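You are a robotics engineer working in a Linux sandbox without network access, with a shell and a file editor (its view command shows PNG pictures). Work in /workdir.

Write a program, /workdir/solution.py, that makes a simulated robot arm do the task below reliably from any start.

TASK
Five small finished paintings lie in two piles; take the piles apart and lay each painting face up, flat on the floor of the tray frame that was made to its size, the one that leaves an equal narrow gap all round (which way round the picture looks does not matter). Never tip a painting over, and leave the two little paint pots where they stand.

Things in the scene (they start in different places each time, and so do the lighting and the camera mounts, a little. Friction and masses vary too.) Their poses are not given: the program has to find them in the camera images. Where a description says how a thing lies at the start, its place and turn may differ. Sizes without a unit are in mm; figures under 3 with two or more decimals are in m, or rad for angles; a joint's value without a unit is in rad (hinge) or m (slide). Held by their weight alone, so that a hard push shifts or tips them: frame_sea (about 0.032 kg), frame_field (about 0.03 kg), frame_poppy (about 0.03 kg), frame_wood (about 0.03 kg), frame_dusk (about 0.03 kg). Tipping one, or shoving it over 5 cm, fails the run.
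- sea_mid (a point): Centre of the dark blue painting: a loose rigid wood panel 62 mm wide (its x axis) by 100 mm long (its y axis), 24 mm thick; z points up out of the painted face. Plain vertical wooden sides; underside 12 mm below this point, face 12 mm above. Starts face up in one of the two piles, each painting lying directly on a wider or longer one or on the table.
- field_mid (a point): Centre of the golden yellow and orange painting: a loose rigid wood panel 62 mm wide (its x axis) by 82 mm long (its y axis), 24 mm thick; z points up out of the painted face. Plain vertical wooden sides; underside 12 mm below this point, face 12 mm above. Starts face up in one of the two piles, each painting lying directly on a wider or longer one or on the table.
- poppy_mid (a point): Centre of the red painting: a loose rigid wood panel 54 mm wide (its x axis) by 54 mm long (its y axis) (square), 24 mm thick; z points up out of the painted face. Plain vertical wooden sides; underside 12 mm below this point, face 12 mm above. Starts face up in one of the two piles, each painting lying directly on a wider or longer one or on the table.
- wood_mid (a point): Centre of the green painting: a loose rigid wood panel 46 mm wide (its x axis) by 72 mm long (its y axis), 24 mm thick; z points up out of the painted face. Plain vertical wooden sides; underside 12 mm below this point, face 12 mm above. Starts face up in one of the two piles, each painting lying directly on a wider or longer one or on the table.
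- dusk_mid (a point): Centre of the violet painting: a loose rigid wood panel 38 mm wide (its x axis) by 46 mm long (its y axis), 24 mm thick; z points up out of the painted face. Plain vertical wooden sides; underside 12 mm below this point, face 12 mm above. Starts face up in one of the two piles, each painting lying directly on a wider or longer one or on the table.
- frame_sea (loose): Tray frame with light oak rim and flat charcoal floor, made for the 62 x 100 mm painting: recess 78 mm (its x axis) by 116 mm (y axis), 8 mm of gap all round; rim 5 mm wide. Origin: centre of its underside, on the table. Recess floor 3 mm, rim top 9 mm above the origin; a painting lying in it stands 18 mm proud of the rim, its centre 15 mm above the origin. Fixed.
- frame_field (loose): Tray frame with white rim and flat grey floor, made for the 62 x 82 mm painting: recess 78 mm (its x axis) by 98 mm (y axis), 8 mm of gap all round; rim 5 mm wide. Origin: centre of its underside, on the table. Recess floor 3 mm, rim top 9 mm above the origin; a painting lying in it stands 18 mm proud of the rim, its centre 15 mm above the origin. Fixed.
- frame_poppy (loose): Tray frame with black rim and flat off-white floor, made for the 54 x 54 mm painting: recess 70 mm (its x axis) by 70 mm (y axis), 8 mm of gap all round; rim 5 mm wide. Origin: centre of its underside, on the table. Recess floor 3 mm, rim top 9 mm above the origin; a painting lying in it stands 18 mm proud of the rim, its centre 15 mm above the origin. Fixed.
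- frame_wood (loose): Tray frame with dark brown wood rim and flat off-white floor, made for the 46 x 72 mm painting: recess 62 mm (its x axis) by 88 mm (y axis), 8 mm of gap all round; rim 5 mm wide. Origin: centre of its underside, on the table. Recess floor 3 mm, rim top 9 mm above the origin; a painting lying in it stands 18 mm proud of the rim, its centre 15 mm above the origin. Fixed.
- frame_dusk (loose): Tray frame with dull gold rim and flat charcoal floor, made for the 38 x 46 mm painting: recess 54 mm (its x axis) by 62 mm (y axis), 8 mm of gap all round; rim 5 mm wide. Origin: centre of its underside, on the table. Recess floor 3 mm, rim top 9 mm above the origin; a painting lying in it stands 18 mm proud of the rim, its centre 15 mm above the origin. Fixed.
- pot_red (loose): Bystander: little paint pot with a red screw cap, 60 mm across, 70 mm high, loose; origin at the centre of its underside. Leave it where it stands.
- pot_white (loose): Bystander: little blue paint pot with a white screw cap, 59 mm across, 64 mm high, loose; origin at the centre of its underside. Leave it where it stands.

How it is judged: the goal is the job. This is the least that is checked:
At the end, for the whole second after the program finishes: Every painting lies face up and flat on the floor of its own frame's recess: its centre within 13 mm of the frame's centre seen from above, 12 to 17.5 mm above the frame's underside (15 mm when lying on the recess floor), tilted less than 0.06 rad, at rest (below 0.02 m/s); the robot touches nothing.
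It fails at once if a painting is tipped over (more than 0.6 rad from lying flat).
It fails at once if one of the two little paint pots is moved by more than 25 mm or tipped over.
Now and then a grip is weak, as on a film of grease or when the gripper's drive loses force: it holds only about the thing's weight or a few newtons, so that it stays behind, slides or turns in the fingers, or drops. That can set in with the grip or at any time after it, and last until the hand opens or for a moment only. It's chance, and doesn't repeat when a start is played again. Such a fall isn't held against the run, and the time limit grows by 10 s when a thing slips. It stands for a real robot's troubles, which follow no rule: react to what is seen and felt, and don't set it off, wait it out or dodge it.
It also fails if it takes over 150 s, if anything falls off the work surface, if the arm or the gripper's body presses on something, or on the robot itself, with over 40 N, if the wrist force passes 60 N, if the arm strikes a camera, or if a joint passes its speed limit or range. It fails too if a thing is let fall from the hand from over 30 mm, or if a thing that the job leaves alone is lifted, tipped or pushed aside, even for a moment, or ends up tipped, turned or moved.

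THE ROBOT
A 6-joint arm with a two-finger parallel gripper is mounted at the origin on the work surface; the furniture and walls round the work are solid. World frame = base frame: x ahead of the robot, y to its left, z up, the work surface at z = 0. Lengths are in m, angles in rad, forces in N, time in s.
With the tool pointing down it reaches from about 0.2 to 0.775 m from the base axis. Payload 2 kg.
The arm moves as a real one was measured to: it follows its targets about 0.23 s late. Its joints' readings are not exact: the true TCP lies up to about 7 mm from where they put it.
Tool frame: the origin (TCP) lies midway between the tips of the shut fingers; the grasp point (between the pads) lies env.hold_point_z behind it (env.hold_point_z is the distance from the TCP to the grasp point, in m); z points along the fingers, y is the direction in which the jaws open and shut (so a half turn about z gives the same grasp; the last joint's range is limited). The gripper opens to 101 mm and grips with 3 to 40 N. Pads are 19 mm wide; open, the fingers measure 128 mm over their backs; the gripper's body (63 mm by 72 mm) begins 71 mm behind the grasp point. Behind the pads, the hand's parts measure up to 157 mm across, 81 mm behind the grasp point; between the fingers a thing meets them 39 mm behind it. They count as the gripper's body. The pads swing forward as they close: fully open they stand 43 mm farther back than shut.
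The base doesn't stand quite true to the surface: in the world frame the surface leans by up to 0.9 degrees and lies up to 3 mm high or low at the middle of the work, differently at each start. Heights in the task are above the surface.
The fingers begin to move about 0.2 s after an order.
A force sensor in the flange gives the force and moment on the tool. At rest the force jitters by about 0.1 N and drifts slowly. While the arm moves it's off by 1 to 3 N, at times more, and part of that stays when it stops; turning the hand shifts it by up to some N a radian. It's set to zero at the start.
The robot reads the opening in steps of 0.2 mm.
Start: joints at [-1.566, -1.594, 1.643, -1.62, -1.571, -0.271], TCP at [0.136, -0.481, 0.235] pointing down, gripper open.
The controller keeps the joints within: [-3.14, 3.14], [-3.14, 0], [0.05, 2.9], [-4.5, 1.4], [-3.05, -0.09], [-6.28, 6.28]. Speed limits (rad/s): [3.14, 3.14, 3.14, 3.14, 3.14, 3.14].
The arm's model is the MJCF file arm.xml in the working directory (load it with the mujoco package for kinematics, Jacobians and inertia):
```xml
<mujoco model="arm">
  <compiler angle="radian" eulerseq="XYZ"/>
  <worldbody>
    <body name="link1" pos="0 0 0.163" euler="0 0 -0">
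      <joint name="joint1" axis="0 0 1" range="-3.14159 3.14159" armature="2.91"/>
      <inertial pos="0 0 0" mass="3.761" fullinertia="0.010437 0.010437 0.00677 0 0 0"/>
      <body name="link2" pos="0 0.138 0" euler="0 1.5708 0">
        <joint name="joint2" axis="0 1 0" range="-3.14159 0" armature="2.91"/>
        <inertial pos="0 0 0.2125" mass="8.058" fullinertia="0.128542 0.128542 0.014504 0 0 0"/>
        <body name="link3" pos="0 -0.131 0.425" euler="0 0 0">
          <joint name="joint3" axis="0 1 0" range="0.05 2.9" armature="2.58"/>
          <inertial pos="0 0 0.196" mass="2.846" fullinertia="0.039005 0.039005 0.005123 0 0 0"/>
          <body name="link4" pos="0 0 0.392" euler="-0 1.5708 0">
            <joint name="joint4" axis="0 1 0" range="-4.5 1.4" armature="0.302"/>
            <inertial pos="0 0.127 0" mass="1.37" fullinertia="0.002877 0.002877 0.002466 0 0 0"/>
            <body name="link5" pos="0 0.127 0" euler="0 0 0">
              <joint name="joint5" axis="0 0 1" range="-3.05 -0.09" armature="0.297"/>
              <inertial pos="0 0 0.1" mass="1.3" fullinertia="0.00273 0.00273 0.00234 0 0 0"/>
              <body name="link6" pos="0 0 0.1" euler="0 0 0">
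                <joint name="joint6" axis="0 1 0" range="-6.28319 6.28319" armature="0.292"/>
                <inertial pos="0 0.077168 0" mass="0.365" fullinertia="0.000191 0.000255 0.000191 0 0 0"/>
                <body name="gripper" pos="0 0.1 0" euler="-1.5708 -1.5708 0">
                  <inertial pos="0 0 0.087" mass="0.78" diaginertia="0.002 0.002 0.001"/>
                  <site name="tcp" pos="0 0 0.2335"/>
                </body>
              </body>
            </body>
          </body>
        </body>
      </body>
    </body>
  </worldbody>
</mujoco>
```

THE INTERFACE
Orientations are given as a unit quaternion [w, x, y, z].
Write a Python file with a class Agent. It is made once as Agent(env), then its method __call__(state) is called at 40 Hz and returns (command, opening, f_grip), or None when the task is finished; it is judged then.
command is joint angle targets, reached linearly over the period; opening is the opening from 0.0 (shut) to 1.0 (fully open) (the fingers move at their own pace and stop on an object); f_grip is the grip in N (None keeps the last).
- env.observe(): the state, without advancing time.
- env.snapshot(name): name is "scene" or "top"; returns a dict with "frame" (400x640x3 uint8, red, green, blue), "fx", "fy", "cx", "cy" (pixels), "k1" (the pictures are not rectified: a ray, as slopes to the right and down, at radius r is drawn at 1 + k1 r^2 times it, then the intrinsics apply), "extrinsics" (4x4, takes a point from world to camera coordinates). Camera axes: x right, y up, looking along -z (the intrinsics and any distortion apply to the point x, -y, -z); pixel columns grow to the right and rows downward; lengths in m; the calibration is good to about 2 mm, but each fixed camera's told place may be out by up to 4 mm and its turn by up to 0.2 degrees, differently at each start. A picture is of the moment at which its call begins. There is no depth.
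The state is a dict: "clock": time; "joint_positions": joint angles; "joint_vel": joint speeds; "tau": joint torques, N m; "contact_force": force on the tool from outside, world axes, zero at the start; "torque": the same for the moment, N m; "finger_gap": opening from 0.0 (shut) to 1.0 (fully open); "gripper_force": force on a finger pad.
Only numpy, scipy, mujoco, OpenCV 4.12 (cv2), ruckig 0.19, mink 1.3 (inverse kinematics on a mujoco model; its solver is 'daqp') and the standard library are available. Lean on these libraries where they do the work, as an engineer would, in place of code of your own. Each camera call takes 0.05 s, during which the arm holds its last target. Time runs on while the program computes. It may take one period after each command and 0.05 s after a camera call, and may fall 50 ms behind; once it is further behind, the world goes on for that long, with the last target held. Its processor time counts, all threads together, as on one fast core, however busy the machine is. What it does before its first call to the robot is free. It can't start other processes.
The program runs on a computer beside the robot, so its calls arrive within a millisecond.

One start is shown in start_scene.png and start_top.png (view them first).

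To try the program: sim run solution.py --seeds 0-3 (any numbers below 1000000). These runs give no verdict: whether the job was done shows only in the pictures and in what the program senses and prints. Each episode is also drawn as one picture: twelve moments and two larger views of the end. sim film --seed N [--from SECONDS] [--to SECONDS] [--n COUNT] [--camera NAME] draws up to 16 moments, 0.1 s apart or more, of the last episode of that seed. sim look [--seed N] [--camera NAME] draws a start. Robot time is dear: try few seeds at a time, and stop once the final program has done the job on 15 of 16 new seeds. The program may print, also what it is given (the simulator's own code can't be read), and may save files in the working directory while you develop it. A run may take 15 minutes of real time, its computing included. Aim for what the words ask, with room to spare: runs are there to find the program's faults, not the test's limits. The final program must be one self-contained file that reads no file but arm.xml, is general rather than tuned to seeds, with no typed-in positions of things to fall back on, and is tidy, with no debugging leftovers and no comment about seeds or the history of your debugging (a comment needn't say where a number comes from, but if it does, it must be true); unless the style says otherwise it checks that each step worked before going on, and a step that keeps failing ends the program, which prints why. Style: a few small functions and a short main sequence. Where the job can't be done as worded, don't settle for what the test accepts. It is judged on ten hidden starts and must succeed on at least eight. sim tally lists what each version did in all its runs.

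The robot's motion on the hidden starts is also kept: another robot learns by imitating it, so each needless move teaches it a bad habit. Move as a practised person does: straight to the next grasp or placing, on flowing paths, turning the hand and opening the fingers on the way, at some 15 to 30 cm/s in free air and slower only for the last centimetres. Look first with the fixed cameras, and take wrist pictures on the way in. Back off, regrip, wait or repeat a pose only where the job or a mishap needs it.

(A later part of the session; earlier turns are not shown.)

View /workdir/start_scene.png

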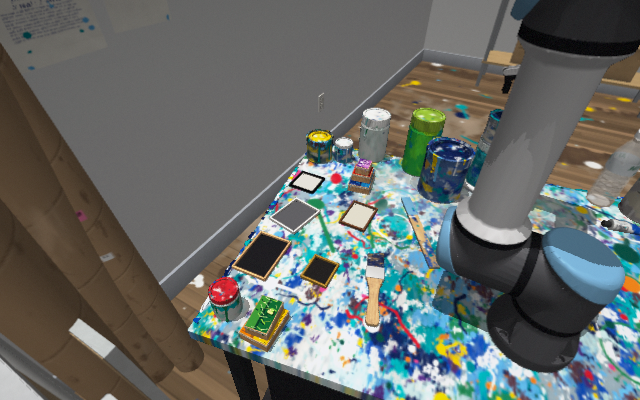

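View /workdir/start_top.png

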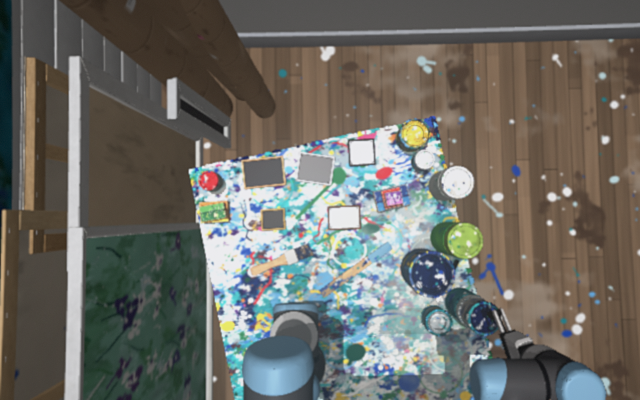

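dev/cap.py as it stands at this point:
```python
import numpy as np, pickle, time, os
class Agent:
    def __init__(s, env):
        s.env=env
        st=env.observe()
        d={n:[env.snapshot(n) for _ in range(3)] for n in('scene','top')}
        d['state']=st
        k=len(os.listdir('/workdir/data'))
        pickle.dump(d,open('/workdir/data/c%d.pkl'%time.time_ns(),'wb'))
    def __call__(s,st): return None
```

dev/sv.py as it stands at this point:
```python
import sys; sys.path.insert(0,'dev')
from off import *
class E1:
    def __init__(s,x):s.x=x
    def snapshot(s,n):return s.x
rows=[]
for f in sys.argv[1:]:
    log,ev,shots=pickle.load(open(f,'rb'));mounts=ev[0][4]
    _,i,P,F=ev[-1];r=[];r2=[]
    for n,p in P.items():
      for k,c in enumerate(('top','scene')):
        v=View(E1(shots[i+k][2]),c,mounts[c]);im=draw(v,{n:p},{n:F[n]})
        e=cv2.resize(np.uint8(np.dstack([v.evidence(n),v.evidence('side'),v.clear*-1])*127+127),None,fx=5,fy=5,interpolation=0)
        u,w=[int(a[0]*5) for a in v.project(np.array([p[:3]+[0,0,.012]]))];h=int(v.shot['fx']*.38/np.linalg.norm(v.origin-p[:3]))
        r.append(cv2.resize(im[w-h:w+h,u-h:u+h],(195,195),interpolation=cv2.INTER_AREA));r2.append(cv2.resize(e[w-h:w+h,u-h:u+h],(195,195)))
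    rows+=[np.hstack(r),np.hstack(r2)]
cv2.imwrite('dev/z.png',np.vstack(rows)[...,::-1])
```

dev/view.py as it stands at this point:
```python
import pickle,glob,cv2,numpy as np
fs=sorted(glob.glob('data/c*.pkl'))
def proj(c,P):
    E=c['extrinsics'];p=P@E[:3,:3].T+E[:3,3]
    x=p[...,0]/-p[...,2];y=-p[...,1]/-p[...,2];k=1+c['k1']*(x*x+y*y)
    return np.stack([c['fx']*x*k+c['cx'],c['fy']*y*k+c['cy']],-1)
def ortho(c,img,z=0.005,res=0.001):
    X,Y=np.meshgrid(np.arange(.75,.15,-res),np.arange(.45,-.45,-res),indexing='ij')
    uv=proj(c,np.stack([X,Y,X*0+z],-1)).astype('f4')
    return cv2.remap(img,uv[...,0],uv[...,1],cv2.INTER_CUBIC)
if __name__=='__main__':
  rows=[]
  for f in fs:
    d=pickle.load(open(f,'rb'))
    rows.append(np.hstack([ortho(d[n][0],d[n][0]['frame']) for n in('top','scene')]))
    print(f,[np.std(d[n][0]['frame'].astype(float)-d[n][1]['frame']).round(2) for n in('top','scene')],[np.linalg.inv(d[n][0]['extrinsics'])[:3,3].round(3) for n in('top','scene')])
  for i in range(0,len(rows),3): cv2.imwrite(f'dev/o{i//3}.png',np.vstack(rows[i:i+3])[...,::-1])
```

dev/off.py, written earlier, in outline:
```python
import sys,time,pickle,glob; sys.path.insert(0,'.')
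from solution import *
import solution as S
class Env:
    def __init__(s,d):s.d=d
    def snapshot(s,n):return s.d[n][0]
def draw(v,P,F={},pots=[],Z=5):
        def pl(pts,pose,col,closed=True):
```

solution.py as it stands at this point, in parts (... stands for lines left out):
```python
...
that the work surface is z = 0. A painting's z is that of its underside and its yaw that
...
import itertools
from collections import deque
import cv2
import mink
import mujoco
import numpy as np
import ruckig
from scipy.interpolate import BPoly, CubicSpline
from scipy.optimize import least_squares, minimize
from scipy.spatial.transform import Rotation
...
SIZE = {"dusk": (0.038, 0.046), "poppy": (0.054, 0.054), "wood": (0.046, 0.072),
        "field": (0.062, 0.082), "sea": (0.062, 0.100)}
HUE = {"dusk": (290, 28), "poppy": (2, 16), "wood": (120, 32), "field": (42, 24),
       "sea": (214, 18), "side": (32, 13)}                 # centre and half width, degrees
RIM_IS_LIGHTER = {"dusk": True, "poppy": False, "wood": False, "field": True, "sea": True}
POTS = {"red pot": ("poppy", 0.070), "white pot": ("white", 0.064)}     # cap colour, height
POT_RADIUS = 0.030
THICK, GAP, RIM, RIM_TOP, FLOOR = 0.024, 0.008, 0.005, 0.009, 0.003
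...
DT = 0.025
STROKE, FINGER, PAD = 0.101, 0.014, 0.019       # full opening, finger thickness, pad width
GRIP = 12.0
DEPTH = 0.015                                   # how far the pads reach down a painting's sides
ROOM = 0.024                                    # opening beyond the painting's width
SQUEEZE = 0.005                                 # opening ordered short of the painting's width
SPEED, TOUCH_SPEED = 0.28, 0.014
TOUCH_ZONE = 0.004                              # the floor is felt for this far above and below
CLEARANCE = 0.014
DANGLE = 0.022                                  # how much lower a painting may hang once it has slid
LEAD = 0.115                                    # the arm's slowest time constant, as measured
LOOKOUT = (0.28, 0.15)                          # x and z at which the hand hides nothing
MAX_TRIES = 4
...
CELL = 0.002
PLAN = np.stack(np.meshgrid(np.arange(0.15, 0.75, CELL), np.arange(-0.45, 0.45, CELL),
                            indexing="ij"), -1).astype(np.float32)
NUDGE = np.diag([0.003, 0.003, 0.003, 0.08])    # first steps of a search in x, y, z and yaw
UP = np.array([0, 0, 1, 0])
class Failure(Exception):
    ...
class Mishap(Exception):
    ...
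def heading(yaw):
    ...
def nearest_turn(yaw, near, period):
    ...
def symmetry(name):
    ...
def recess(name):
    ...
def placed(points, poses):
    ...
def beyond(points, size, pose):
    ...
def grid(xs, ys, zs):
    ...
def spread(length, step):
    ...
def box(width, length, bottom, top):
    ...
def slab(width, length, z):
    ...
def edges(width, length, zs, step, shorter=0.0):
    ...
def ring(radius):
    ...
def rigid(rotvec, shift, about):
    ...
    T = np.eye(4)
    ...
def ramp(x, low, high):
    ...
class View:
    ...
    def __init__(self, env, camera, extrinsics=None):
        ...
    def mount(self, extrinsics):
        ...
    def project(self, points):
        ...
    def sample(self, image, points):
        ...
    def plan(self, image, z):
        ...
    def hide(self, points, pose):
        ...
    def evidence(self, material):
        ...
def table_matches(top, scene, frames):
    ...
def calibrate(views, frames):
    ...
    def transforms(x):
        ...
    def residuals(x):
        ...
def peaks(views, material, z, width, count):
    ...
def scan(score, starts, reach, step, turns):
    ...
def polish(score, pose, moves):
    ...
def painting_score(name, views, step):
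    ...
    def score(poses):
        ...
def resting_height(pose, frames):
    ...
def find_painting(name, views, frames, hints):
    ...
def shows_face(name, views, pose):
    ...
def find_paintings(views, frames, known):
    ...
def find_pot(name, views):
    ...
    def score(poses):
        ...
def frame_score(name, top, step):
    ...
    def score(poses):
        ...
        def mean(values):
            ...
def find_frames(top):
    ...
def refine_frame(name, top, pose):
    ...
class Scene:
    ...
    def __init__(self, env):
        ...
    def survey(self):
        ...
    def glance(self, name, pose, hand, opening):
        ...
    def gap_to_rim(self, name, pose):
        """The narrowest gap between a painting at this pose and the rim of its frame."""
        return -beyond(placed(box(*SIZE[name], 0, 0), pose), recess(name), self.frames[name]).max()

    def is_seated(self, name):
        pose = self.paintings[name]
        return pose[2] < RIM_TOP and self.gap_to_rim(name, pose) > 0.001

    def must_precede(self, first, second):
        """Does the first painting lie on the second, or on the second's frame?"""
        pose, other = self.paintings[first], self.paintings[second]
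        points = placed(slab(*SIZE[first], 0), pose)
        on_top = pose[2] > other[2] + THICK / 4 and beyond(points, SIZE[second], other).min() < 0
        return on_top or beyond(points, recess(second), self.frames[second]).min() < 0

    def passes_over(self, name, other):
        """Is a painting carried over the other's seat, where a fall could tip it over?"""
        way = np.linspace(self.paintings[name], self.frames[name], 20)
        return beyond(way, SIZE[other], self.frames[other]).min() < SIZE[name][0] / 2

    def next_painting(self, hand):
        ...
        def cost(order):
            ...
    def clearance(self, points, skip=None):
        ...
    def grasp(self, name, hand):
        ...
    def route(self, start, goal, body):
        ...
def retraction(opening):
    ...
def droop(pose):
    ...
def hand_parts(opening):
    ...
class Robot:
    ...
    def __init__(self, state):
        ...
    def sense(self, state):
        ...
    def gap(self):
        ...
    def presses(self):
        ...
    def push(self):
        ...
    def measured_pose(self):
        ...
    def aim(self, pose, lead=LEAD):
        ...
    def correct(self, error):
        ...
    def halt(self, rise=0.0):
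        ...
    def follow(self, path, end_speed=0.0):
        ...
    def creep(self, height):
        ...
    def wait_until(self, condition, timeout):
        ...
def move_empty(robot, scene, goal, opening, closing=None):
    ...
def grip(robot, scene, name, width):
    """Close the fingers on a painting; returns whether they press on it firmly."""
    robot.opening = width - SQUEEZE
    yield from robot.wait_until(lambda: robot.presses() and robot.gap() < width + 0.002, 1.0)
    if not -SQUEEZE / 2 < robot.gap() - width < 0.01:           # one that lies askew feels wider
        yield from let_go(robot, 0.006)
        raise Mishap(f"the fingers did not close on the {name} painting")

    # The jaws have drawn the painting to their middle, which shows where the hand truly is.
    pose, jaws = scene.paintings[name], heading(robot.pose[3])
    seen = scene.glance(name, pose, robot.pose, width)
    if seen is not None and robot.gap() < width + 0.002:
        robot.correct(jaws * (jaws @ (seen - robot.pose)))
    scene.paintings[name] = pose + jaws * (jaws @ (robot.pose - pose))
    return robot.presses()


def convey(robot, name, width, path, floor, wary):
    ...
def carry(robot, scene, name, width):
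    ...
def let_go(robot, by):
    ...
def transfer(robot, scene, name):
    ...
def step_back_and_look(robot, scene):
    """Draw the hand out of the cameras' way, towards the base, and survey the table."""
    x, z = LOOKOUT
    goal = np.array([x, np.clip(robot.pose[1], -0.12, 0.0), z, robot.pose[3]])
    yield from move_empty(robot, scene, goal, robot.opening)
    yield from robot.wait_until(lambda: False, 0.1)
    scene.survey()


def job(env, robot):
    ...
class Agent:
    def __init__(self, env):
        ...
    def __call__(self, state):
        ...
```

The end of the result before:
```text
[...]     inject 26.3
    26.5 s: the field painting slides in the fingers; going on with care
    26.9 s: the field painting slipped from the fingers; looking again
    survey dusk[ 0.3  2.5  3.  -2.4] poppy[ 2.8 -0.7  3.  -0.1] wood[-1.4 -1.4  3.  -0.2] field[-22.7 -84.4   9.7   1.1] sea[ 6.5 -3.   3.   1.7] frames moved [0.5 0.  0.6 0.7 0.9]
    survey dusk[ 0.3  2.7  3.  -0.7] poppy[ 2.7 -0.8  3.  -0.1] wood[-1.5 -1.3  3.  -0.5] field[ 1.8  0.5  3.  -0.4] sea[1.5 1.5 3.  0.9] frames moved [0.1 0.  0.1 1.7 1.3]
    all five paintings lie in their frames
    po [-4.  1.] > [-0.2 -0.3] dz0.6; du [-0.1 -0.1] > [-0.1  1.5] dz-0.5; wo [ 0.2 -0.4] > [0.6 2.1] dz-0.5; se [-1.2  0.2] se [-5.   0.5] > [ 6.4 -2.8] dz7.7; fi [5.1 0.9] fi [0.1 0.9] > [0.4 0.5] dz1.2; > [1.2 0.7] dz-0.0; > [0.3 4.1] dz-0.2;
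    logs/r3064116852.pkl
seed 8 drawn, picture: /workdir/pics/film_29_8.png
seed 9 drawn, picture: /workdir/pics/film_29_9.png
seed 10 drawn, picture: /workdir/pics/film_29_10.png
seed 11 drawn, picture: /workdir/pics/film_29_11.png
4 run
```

```bash
cd /workdir; python - <<'E'
s=open('solution.py').read()
def R(a,b):
    global s
    assert s.count(a)==1,a
    s=s.replace(a,b)
R('''    seen = scene.glance(name, pose, robot.pose, width)
    if seen is not None and robot.gap() < width + 0.002:
''','''    seen = scene.glance(name, pose, robot.pose, width) if scene.lies_flat(name) else None
    if seen is not None:
''')
R('''    def must_precede(self, first, second):
        """Does the first painting lie on the second, or on the second's frame?"""
        pose, other = self.paintings[first], self.paintings[second]
        points = placed(slab(*SIZE[first], 0), pose)
        on_top = pose[2] > other[2] + THICK / 4 and beyond(points, SIZE[second], other).min() < 0
        return on_top or beyond(points, recess(second), self.frames[second]).min() < 0
''','''    def overlaps(self, name, size, pose):
        return beyond(placed(slab(*SIZE[name], 0), self.paintings[name]), size, pose).min() < 0

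    def lies_flat(self, name):
        """Is the painting at a whole layer's height, and clear of every frame that could prop it?"""
        pose = self.paintings[name]
        propped = any(self.overlaps(name, recess(key) + 2 * RIM, frame) for key, frame in self.frames.items())
        return pose[2] == resting_height(pose, self.frames) and not propped

    def must_precede(self, first, second):
        """Does the first painting lie on the second, or on the second's frame?"""
        other = self.paintings[second]
        on_top = self.paintings[first][2] > other[2] + THICK / 4 and self.overlaps(first, SIZE[second], other)
        return on_top or self.overlaps(first, recess(second), self.frames[second])
''')
R("self.gap_to_rim(name, pose) > 0.001","self.gap_to_rim(name, pose) > 0.0015")
R("    yield from robot.wait_until(lambda: False, 0.1)\n","")
open('solution.py','w').write(s)
E
sed -i 's/range(3)/range(1)/' dev/cap.py; sim run dev/cap.py --seeds 100-123 | grep -c ran; export OMP_NUM_THREADS=1 OPENBLAS_NUM_THREADS=1; python dev/off.py 12 24; cp dev/z.png dev/z1.png; python dev/off.py 24 36; cp dev/z.png dev/z2.png; python dev/sv.py logs/r3064996688.pkl logs/r3060188529.pkl
```

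View /workdir/dev/z1.png

View /workdir/dev/z2.png

View /workdir/dev/z.png

```text
24
1.05 [75.7 75.  41.9 42.8 47.6] [48. 24. 24.  0.  0.] [ 529.  212.  581. -363.] [24.3 41.  38.  34.1 34.4]
1.10 [70.5 43.  72.6 41.7 40.8] [48. 24. 24.  0.  0.] [ 526.  235.  566. -371.] [36.8 49.  38.9 25.1 44.4]
1.14 [71.4 36.2 75.2 41.3 48.3] [48. 24. 24.  0.  0.] [ 525.  253.  558. -334.] [27.2 42.8 35.7 22.3 33.8]
1.17 [69.3 75.1 42.9 39.3 47.4] [48. 24. 24.  0.  0.] [ 536.  197.  570. -357.] [35.3 46.2 41.3 25.5 46.1]
1.19 [76.8 35.8 76.4 41.6 53.8] [48. 24. 24.  0.  0.] [ 539.  252.  572. -372.] [30.  47.1 40.1 30.  38.9]
1.14 [59.3 75.3 38.2 42.9 37.5] [48. 24. 24.  0.  0.] [ 545.  223.  576. -361.] [32.1 46.1 40.4 18.2 36.5]
1.09 [74.9 43.7 76.3 44.2 45.8] [48. 24. 24.  0.  0.] [ 550.  225.  576. -373.] [33.2 43.8 36.9 25.7 41.4]
1.09 [75.6 79.9 44.8 47.  45.8] [48. 24. 24.  0.  0.] [ 555.  223.  546. -329.] [34.3 23.3 18.  21.4 44.3]
1.10 [74.6 43.8 76.8 41.6 47.8] [48. 24. 24.  0.  0.] [ 546.  221.  564. -357.] [30.  46.4 36.2 30.3 34.6]
1.09 [76.6 41.8 79.6 43.1 49. ] [48. 24. 24.  0.  0.] [ 541.  232.  572. -354.] [30.4 39.1 20.3 29.7 37.9]
data/c1799223123986337840.pkl cannot see the white pot
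data/c1799223124200038907.pkl cannot see the field painting lying face up
1.05 [74.4 38.7 77.2 44.5 45.5] [48. 24. 24.  0.  0.] [ 552.  224.  580. -365.] [31.8 44.  34.3 31.  36.2]
1.10 [65.8 74.7 43.  42.7 42.5] [48. 24. 24.  0.  0.] [ 511.  220.  573. -374.] [22.8 38.4 35.  19.9 29.7]
1.09 [66.6 72.  41.2 40.3 44.4] [48. 24. 24.  0.  0.] [ 527.  255.  580. -363.] [35.9 41.9 36.3 19.  40.6]
1.18 [72.  78.3 40.6 44.  50.7] [48. 24. 24.  0.  0.] [ 535.  238.  551. -349.] [30.7 41.4 30.3 16.2 39.6]
1.12 [66.5 72.8 46.2 42.6 49.3] [48. 24. 24.  0.  0.] [ 555.  231.  572. -372.] [26.  44.3 33.8 21.3 37. ]
data/c1799223132729653018.pkl cannot see the white pot
1.12 [70.  70.5 44.7 38.5 43.5] [48. 24. 24.  0.  0.] [ 537.  238.  580. -367.] [31.4 45.6 36.  26.9 39.3]
1.13 [68.3 76.7 46.7 44.2 43.7] [48. 24. 24.  0.  0.] [ 426.  196.  566. -366.] [25.2 47.9 38.4 18.8 31.7]
1.13 [69.9 75.  44.1 44.8 46.7] [48. 24. 24.  0.  0.] [ 554.  235.  566. -355.] [31.1 40.7 34.3 19.5 37.9]
1.17 [72.  76.5 45.2 40.6 48.4] [48. 24. 24.  0.  0.] [ 532.  210.  581. -363.] [25.5 40.8 32.8 30.5 36.9]
1.13 [70.8 76.7 43.  49.  42.8] [48. 24. 24.  0.  0.] [ 517.  250.  580. -369.] [23.3 39.8 31.5 26.4 31.3]
1.06 [76.6 75.3 41.  43.7 48.5] [48. 24. 24.  0.  0.] [ 539.  246.  570. -339.] [35.3 45.  35.1 45.  42.2]
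```

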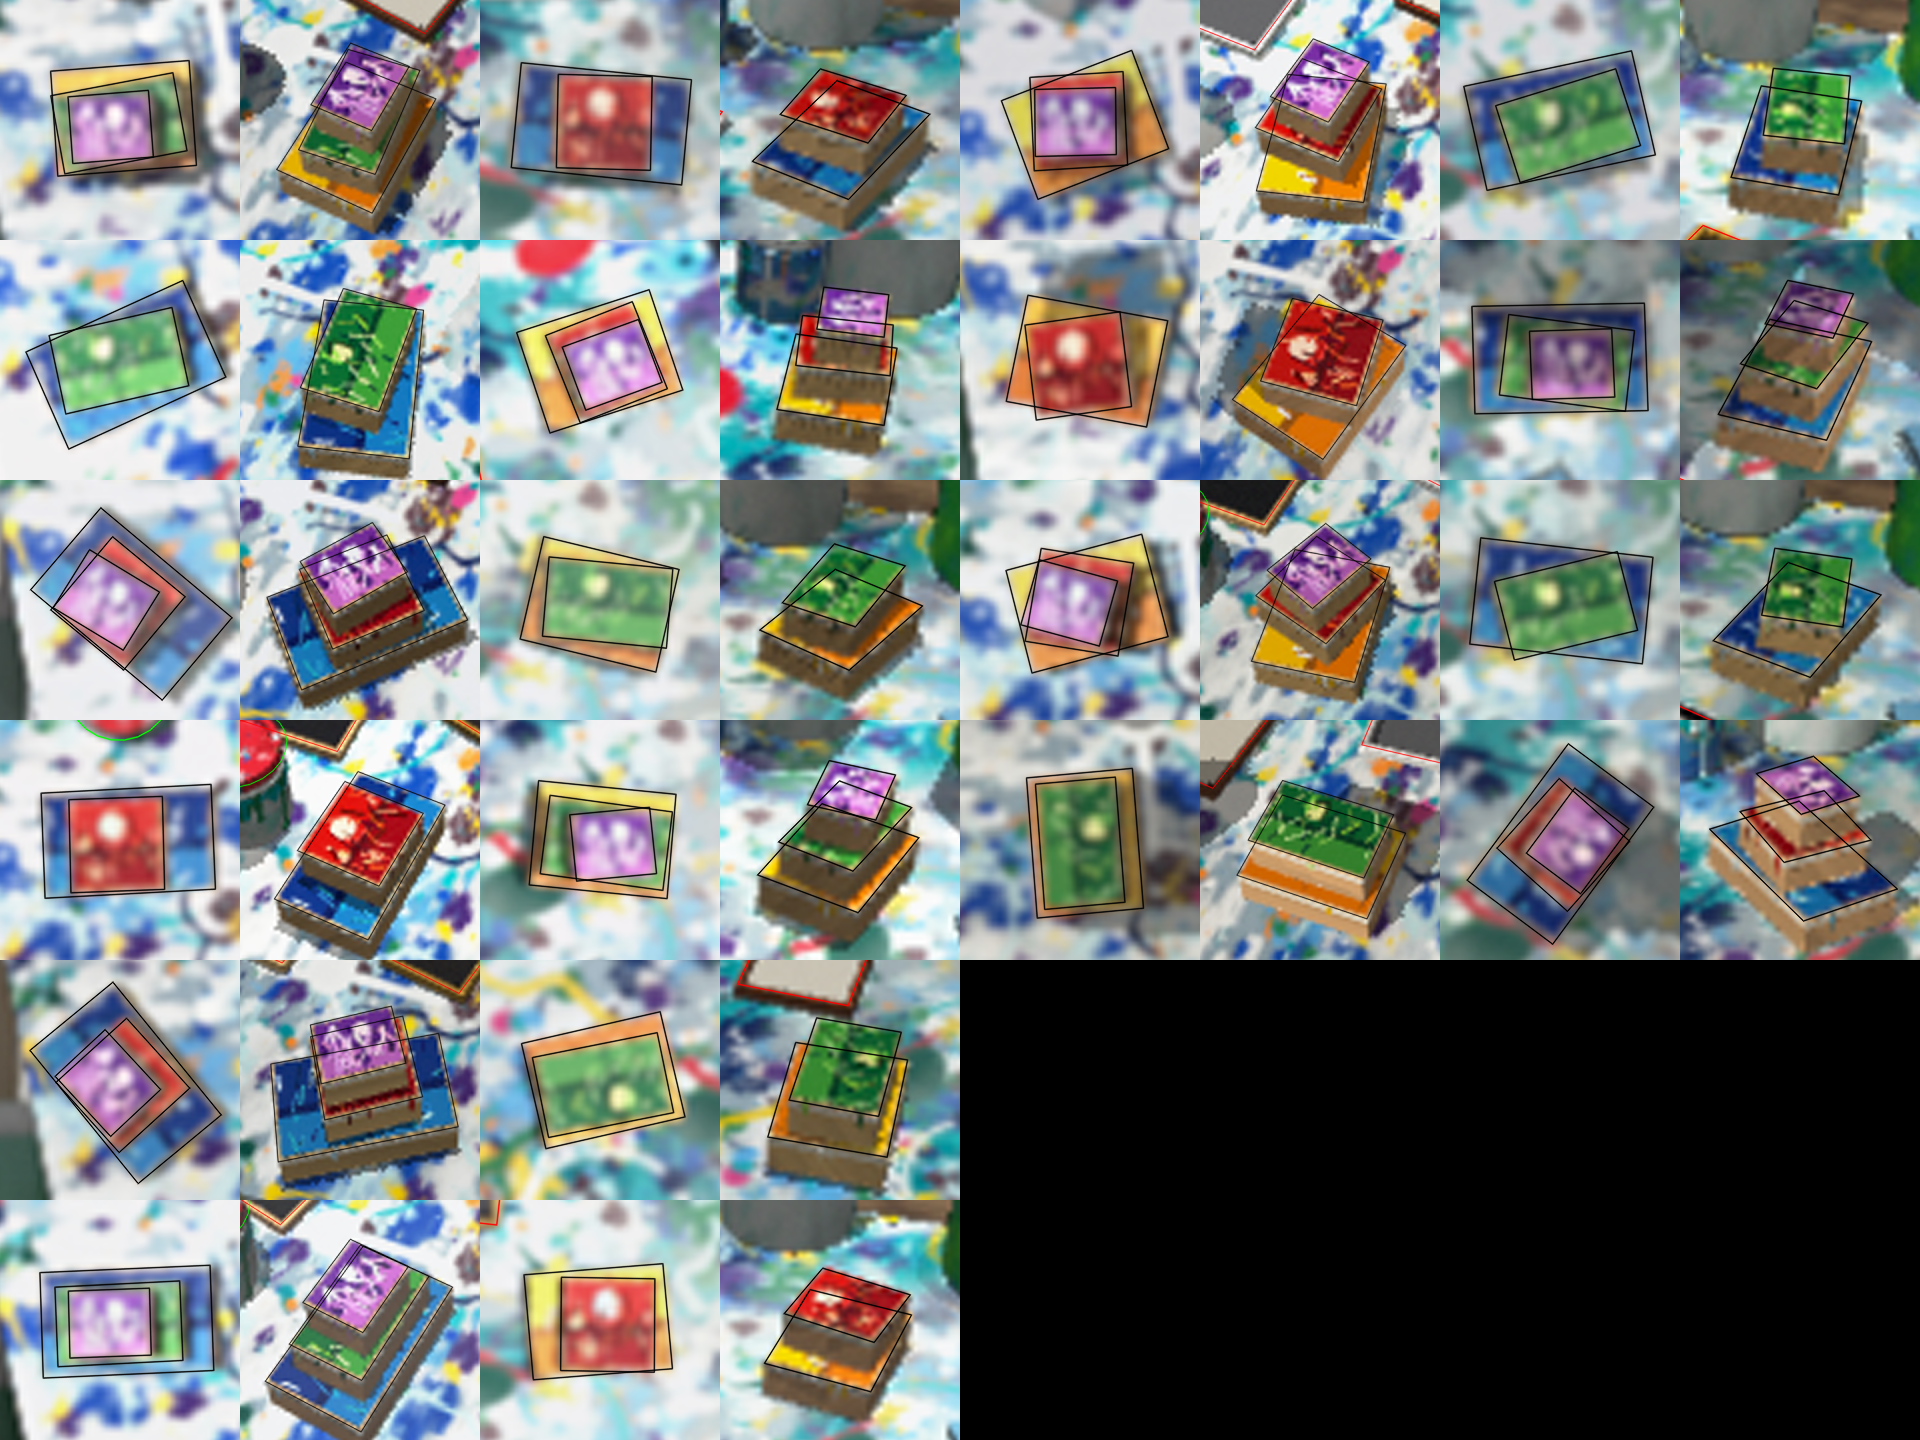

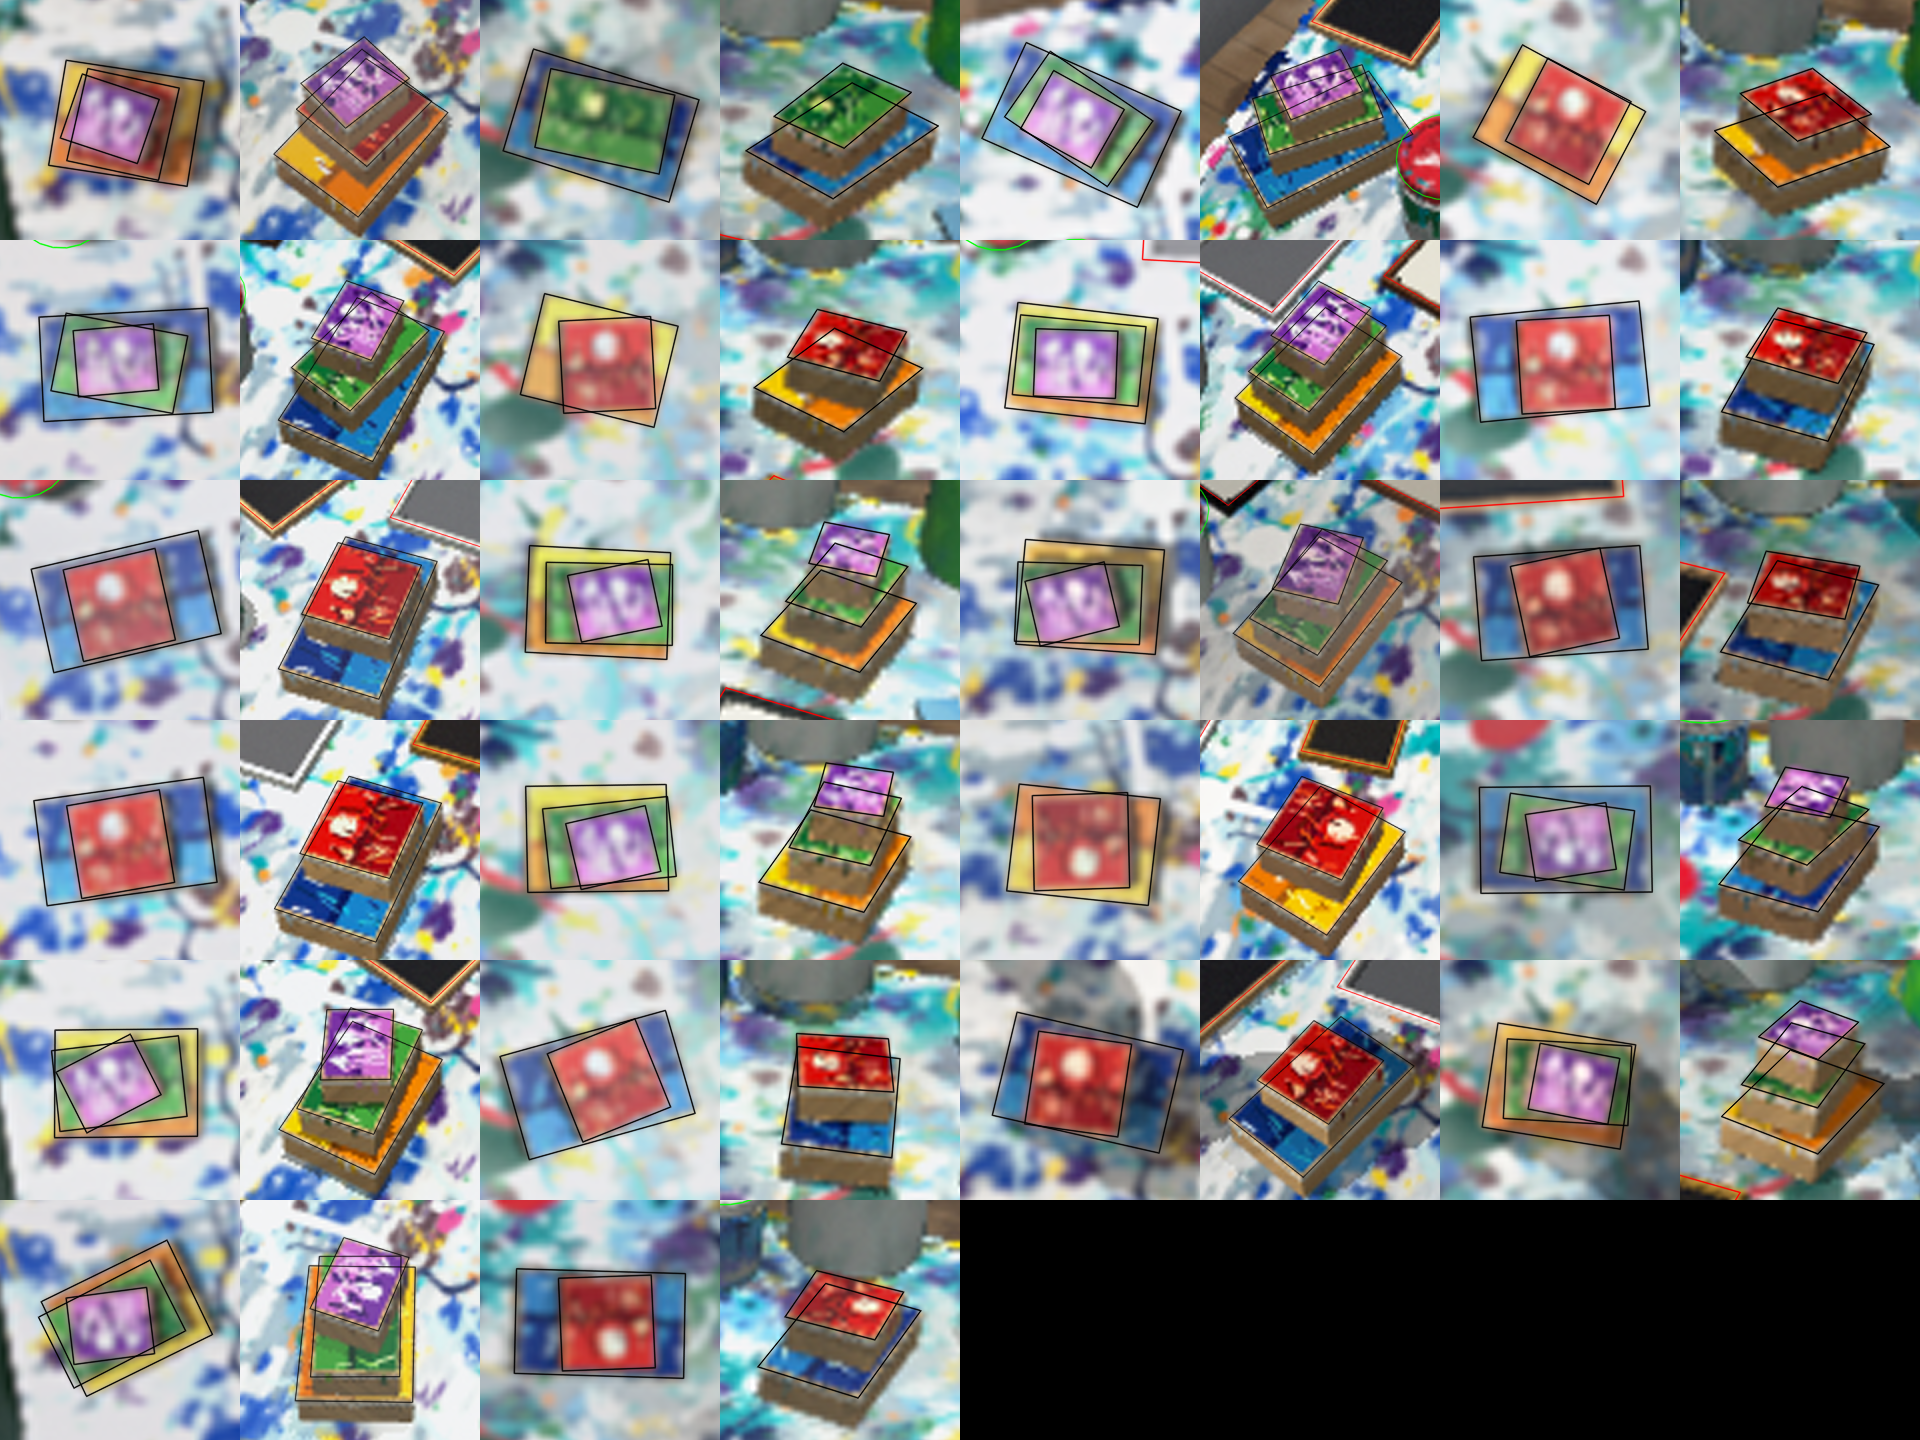

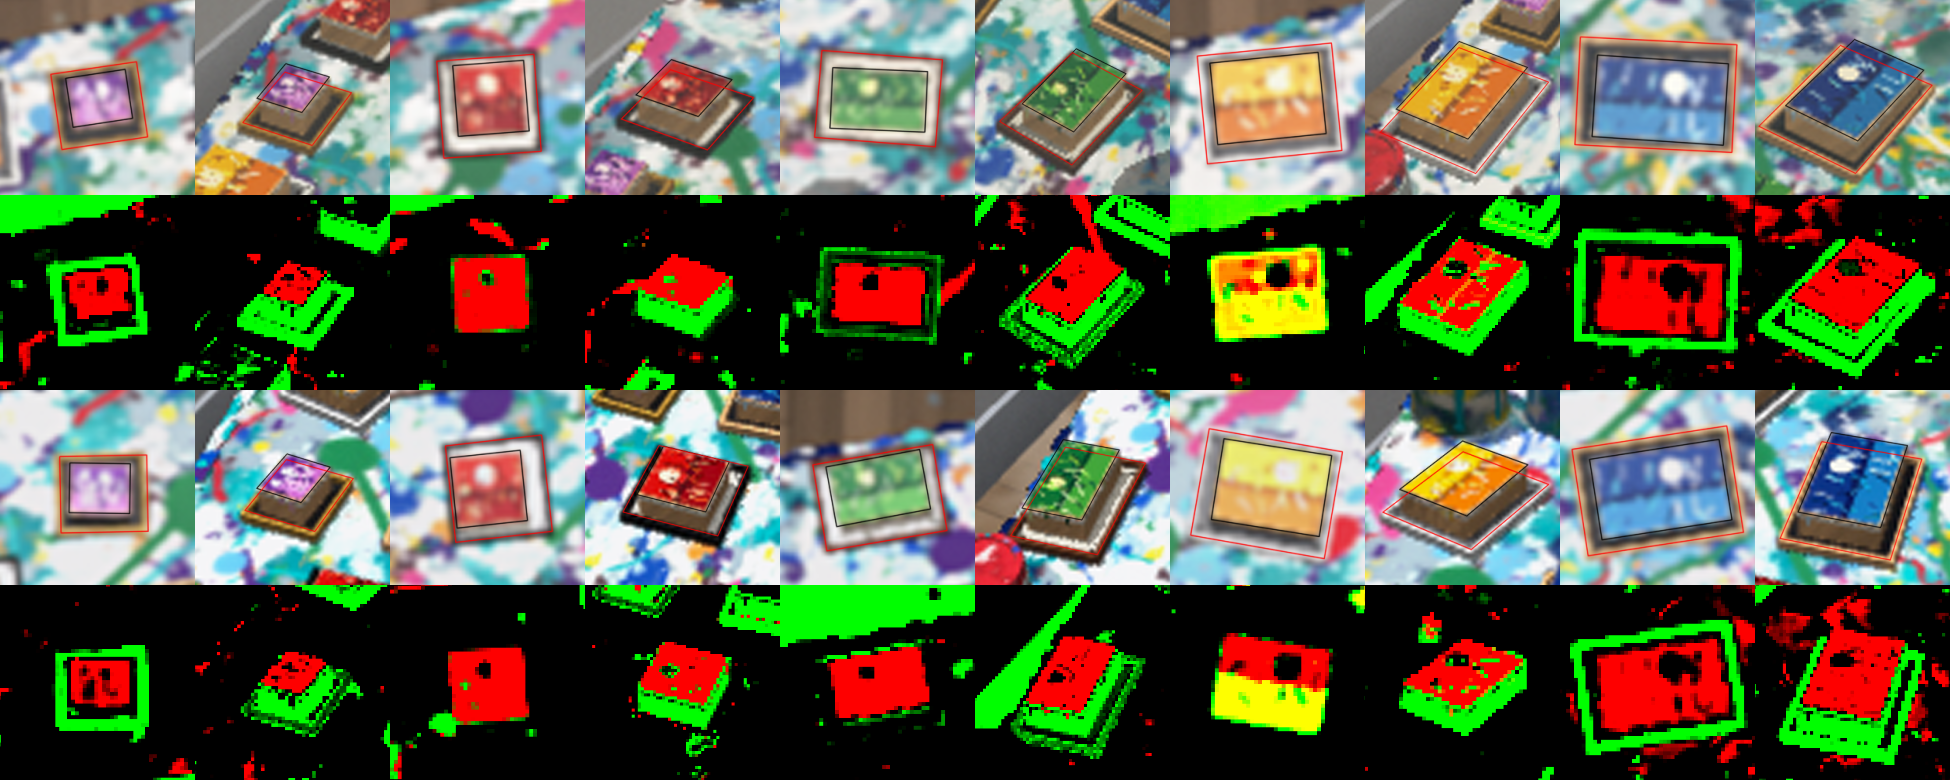

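```bash
cd /workdir; cat > dev/sel.py <<'E'
import sys; sys.path.insert(0,'dev')
from view import *
rows=[]
for k in sys.argv[1:]:
    d=pickle.load(open(fs[int(k)],'rb'))
    rows.append(np.hstack([ortho(d[n][0],d[n][0]['frame'],res=.001)[:450] for n in('top','scene')]))
cv2.imwrite('dev/z.png',cv2.resize(np.vstack(rows),None,fx=.75,fy=.75,interpolation=3)[...,::-1])
E
python dev/sel.py 22 23 29 16 21 31
```

View /workdir/dev/z.png

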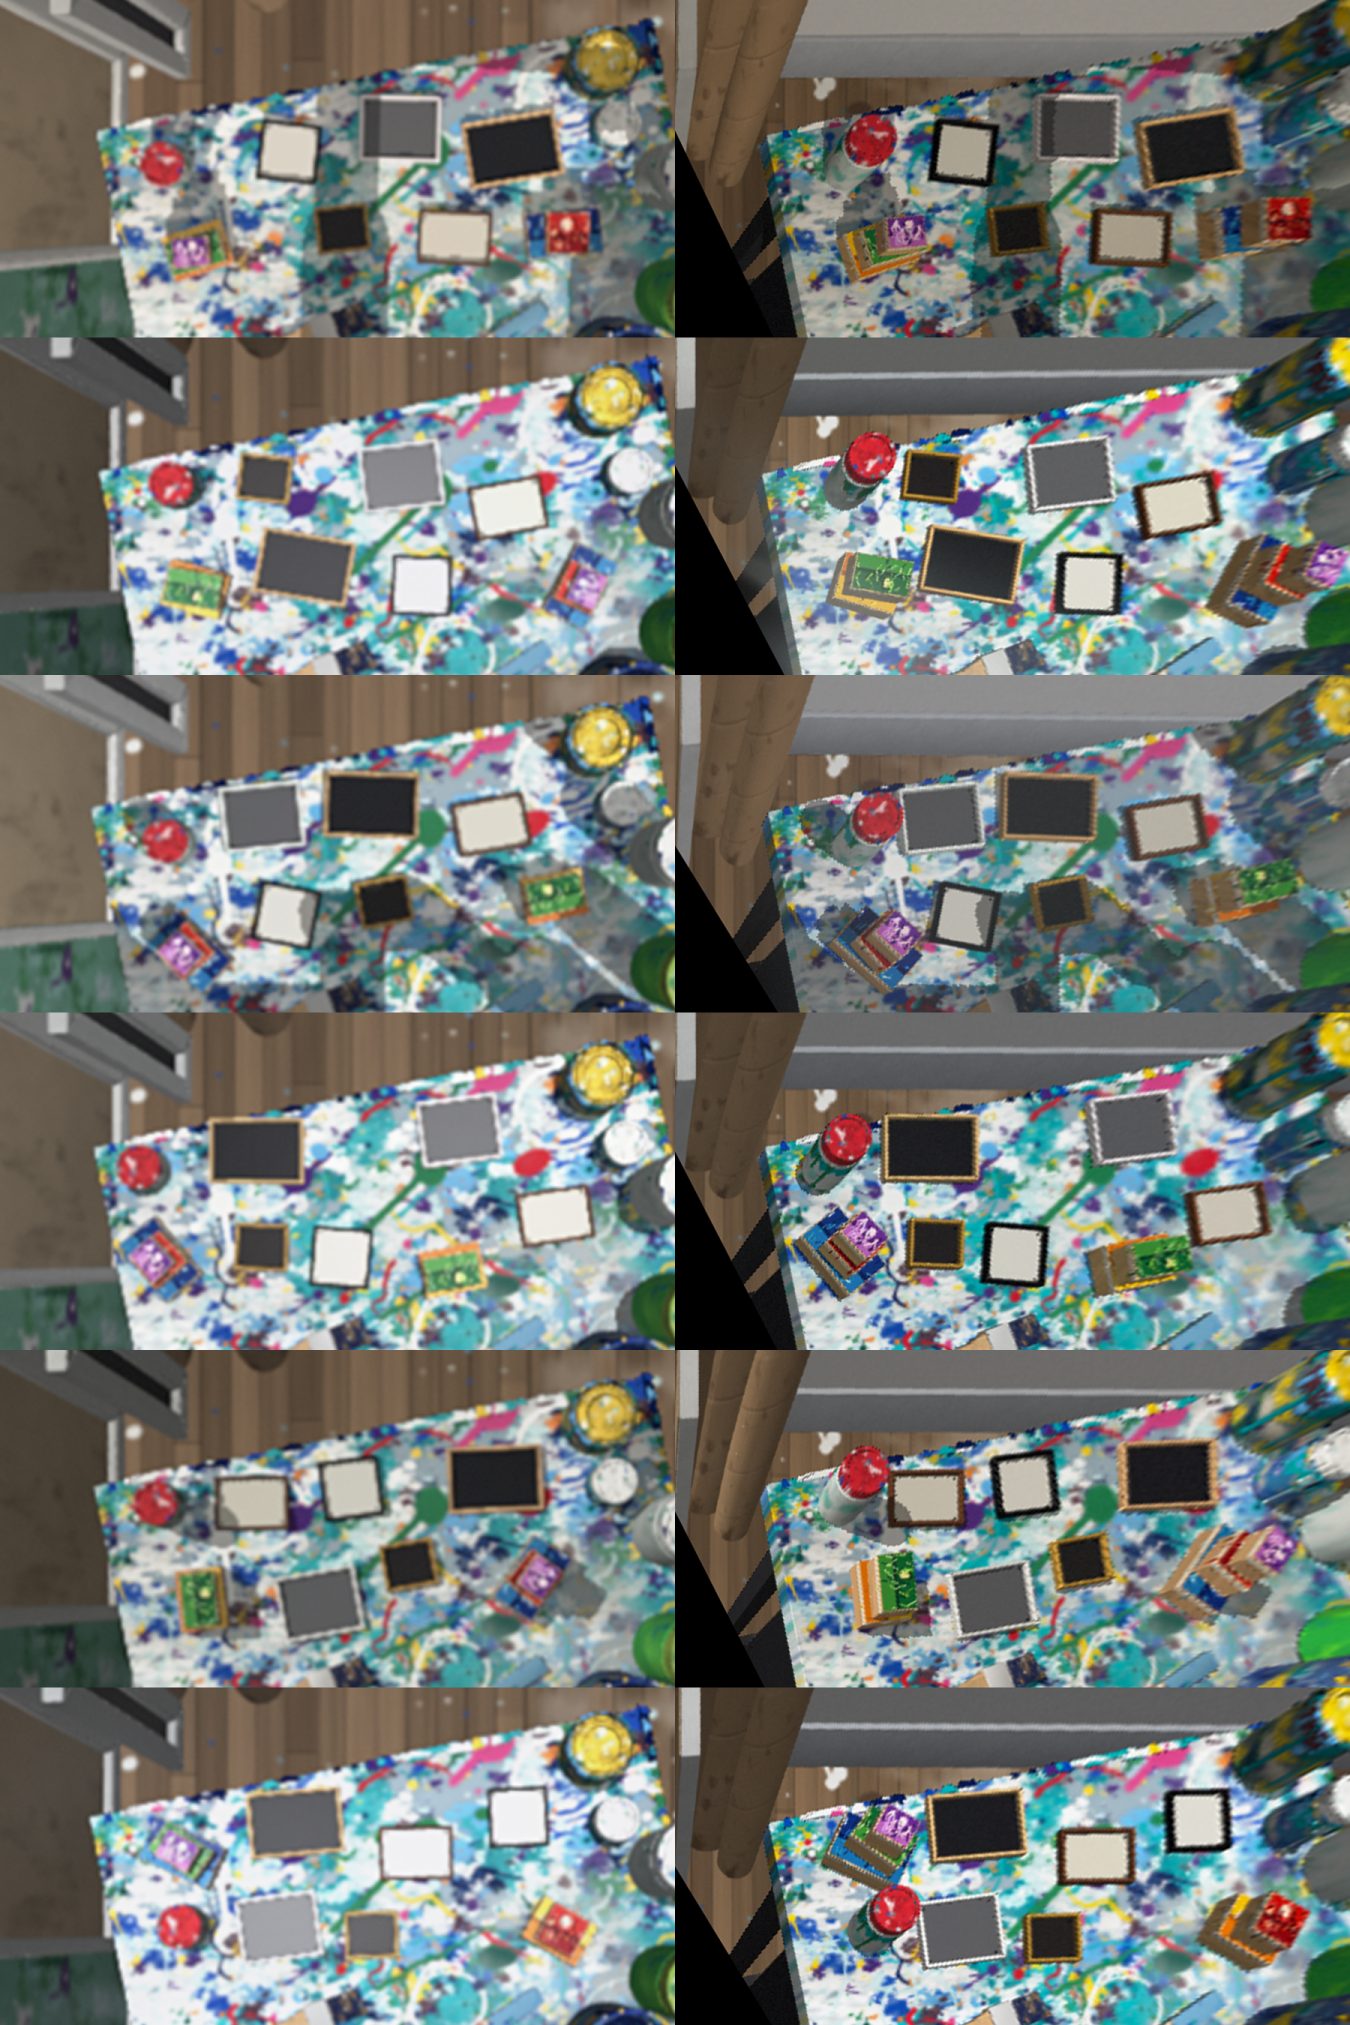

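```bash
cd /workdir; cat > dev/cans.py <<'E'
import sys; sys.path.insert(0,'dev')
from off import *
fs=sorted(glob.glob('data/c*.pkl'))
S.shows_face=lambda *a:True;S.find_pot=lambda *a:np.zeros(4)
CANS=[(.283,-.352,.06,.135),(.365,-.432,.046,.165),(.505,-.425,.043,.135)]
if __name__=='__main__':
  for k,f in enumerate(fs):
    env=Env(pickle.load(open(f,'rb')));sc=Scene(env);v=View(env,'scene',sc.mounts['scene']);t=View(env,'top',sc.mounts['top']);o={}
    if k==8:
      r=[]
      for w in(t,v):
        im=draw(w,{})
        for x,y,R,h in CANS:
          for z in(0,h):cv2.polylines(im,[np.int32((np.stack(w.project(ring(R)+[x,y,z]),-1)+.5)*5)],True,(255,0,0),1)
        a,b=[int(c[0]*5) for c in w.project(np.array([[.38,-.38,.07]]))];r.append(im[b-400:b+400,a-400:a+400])
      cv2.imwrite('dev/z.png',np.hstack(r)[...,::-1])
    for n,p in sc.paintings.items():
        for cl,pts in((n,grid(spread(SIZE[n][0]-.008,.002),spread(SIZE[n][1]-.008,.002),[THICK])),('side',grid(spread(SIZE[n][0]-.01,.002),[SIZE[n][1]/2*np.sign(np.cos(p[3]))],[.006,.012,.016]))):
          u,w=[np.round(a[0]).astype(int) for a in v.project(placed(pts,p))];ok=v.clear[w,u]>0
          s,val=v.hsv[1][w,u][ok],v.hsv[2][w,u][ok]
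          if ok.sum()>20:o.setdefault(cl,[]).append(np.percentile(np.c_[s*100,s*val],75 if cl=='side' else 30,axis=0))
        v.hide(box(*SIZE[n],0,THICK),p)
    m=min(np.hypot(*(p[:2]+sg*heading(p[3])[:2]*(SIZE[n][0]+ROOM+56)/2-[x,y]))-R for n,p in sc.paintings.items() for sg in(1,-1) for x,y,R,h in CANS)
    print(k,'field',o['field'][0],'side',np.max(o['side'],0),'can margin %.0f'%(m*1e3))
E
python dev/cans.py
```

View /workdir/dev/z.png

```text
0 field [ 96.8 147. ] side [51.6 64. ] can margin 27676
1 field [ 76.4 167. ] side [36.6 48.8] can margin 27701
2 field [100.  215.1] side [48.8 85.8] can margin 27765
3 field [100.  226.9] side [45.3 44. ] can margin 27625
4 field [ 79.8 187.1] side [38.8 43. ] can margin 27771
5 field [ 97.9 182. ] side [48.2 43. ] can margin 27726
6 field [ 71.6 138.1] side [39.2 50. ] can margin 27759
7 field [ 80.4 182. ] side [37.8 38. ] can margin 27773
8 field [ 83.4 150. ] side [49.  51.8] can margin 27720
9 field [ 78. 181.] side [42.7 63. ] can margin 27693
10 field [ 77.3 173.4] side [42.2 58.8] can margin 27691
11 field [ 93.5 162.1] side [50. 88.] can margin 27747
12 field [97.2 95. ] side [44.4 56. ] can margin 27762
13 field [ 87.6 191. ] side [48.5 52. ] can margin 27669
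14 field [ 98.5 140. ] side [50. 52.] can margin 27513
Traceback (most recent call last):
  File "/workdir/dev/cans.py", line 24, in <module>
    print(k,'field',o['field'][0],'side',np.max(o['side'],0),'can margin %.0f'%(m*1e3))
                    ~^^^^^^^^^
KeyError: 'field'
```

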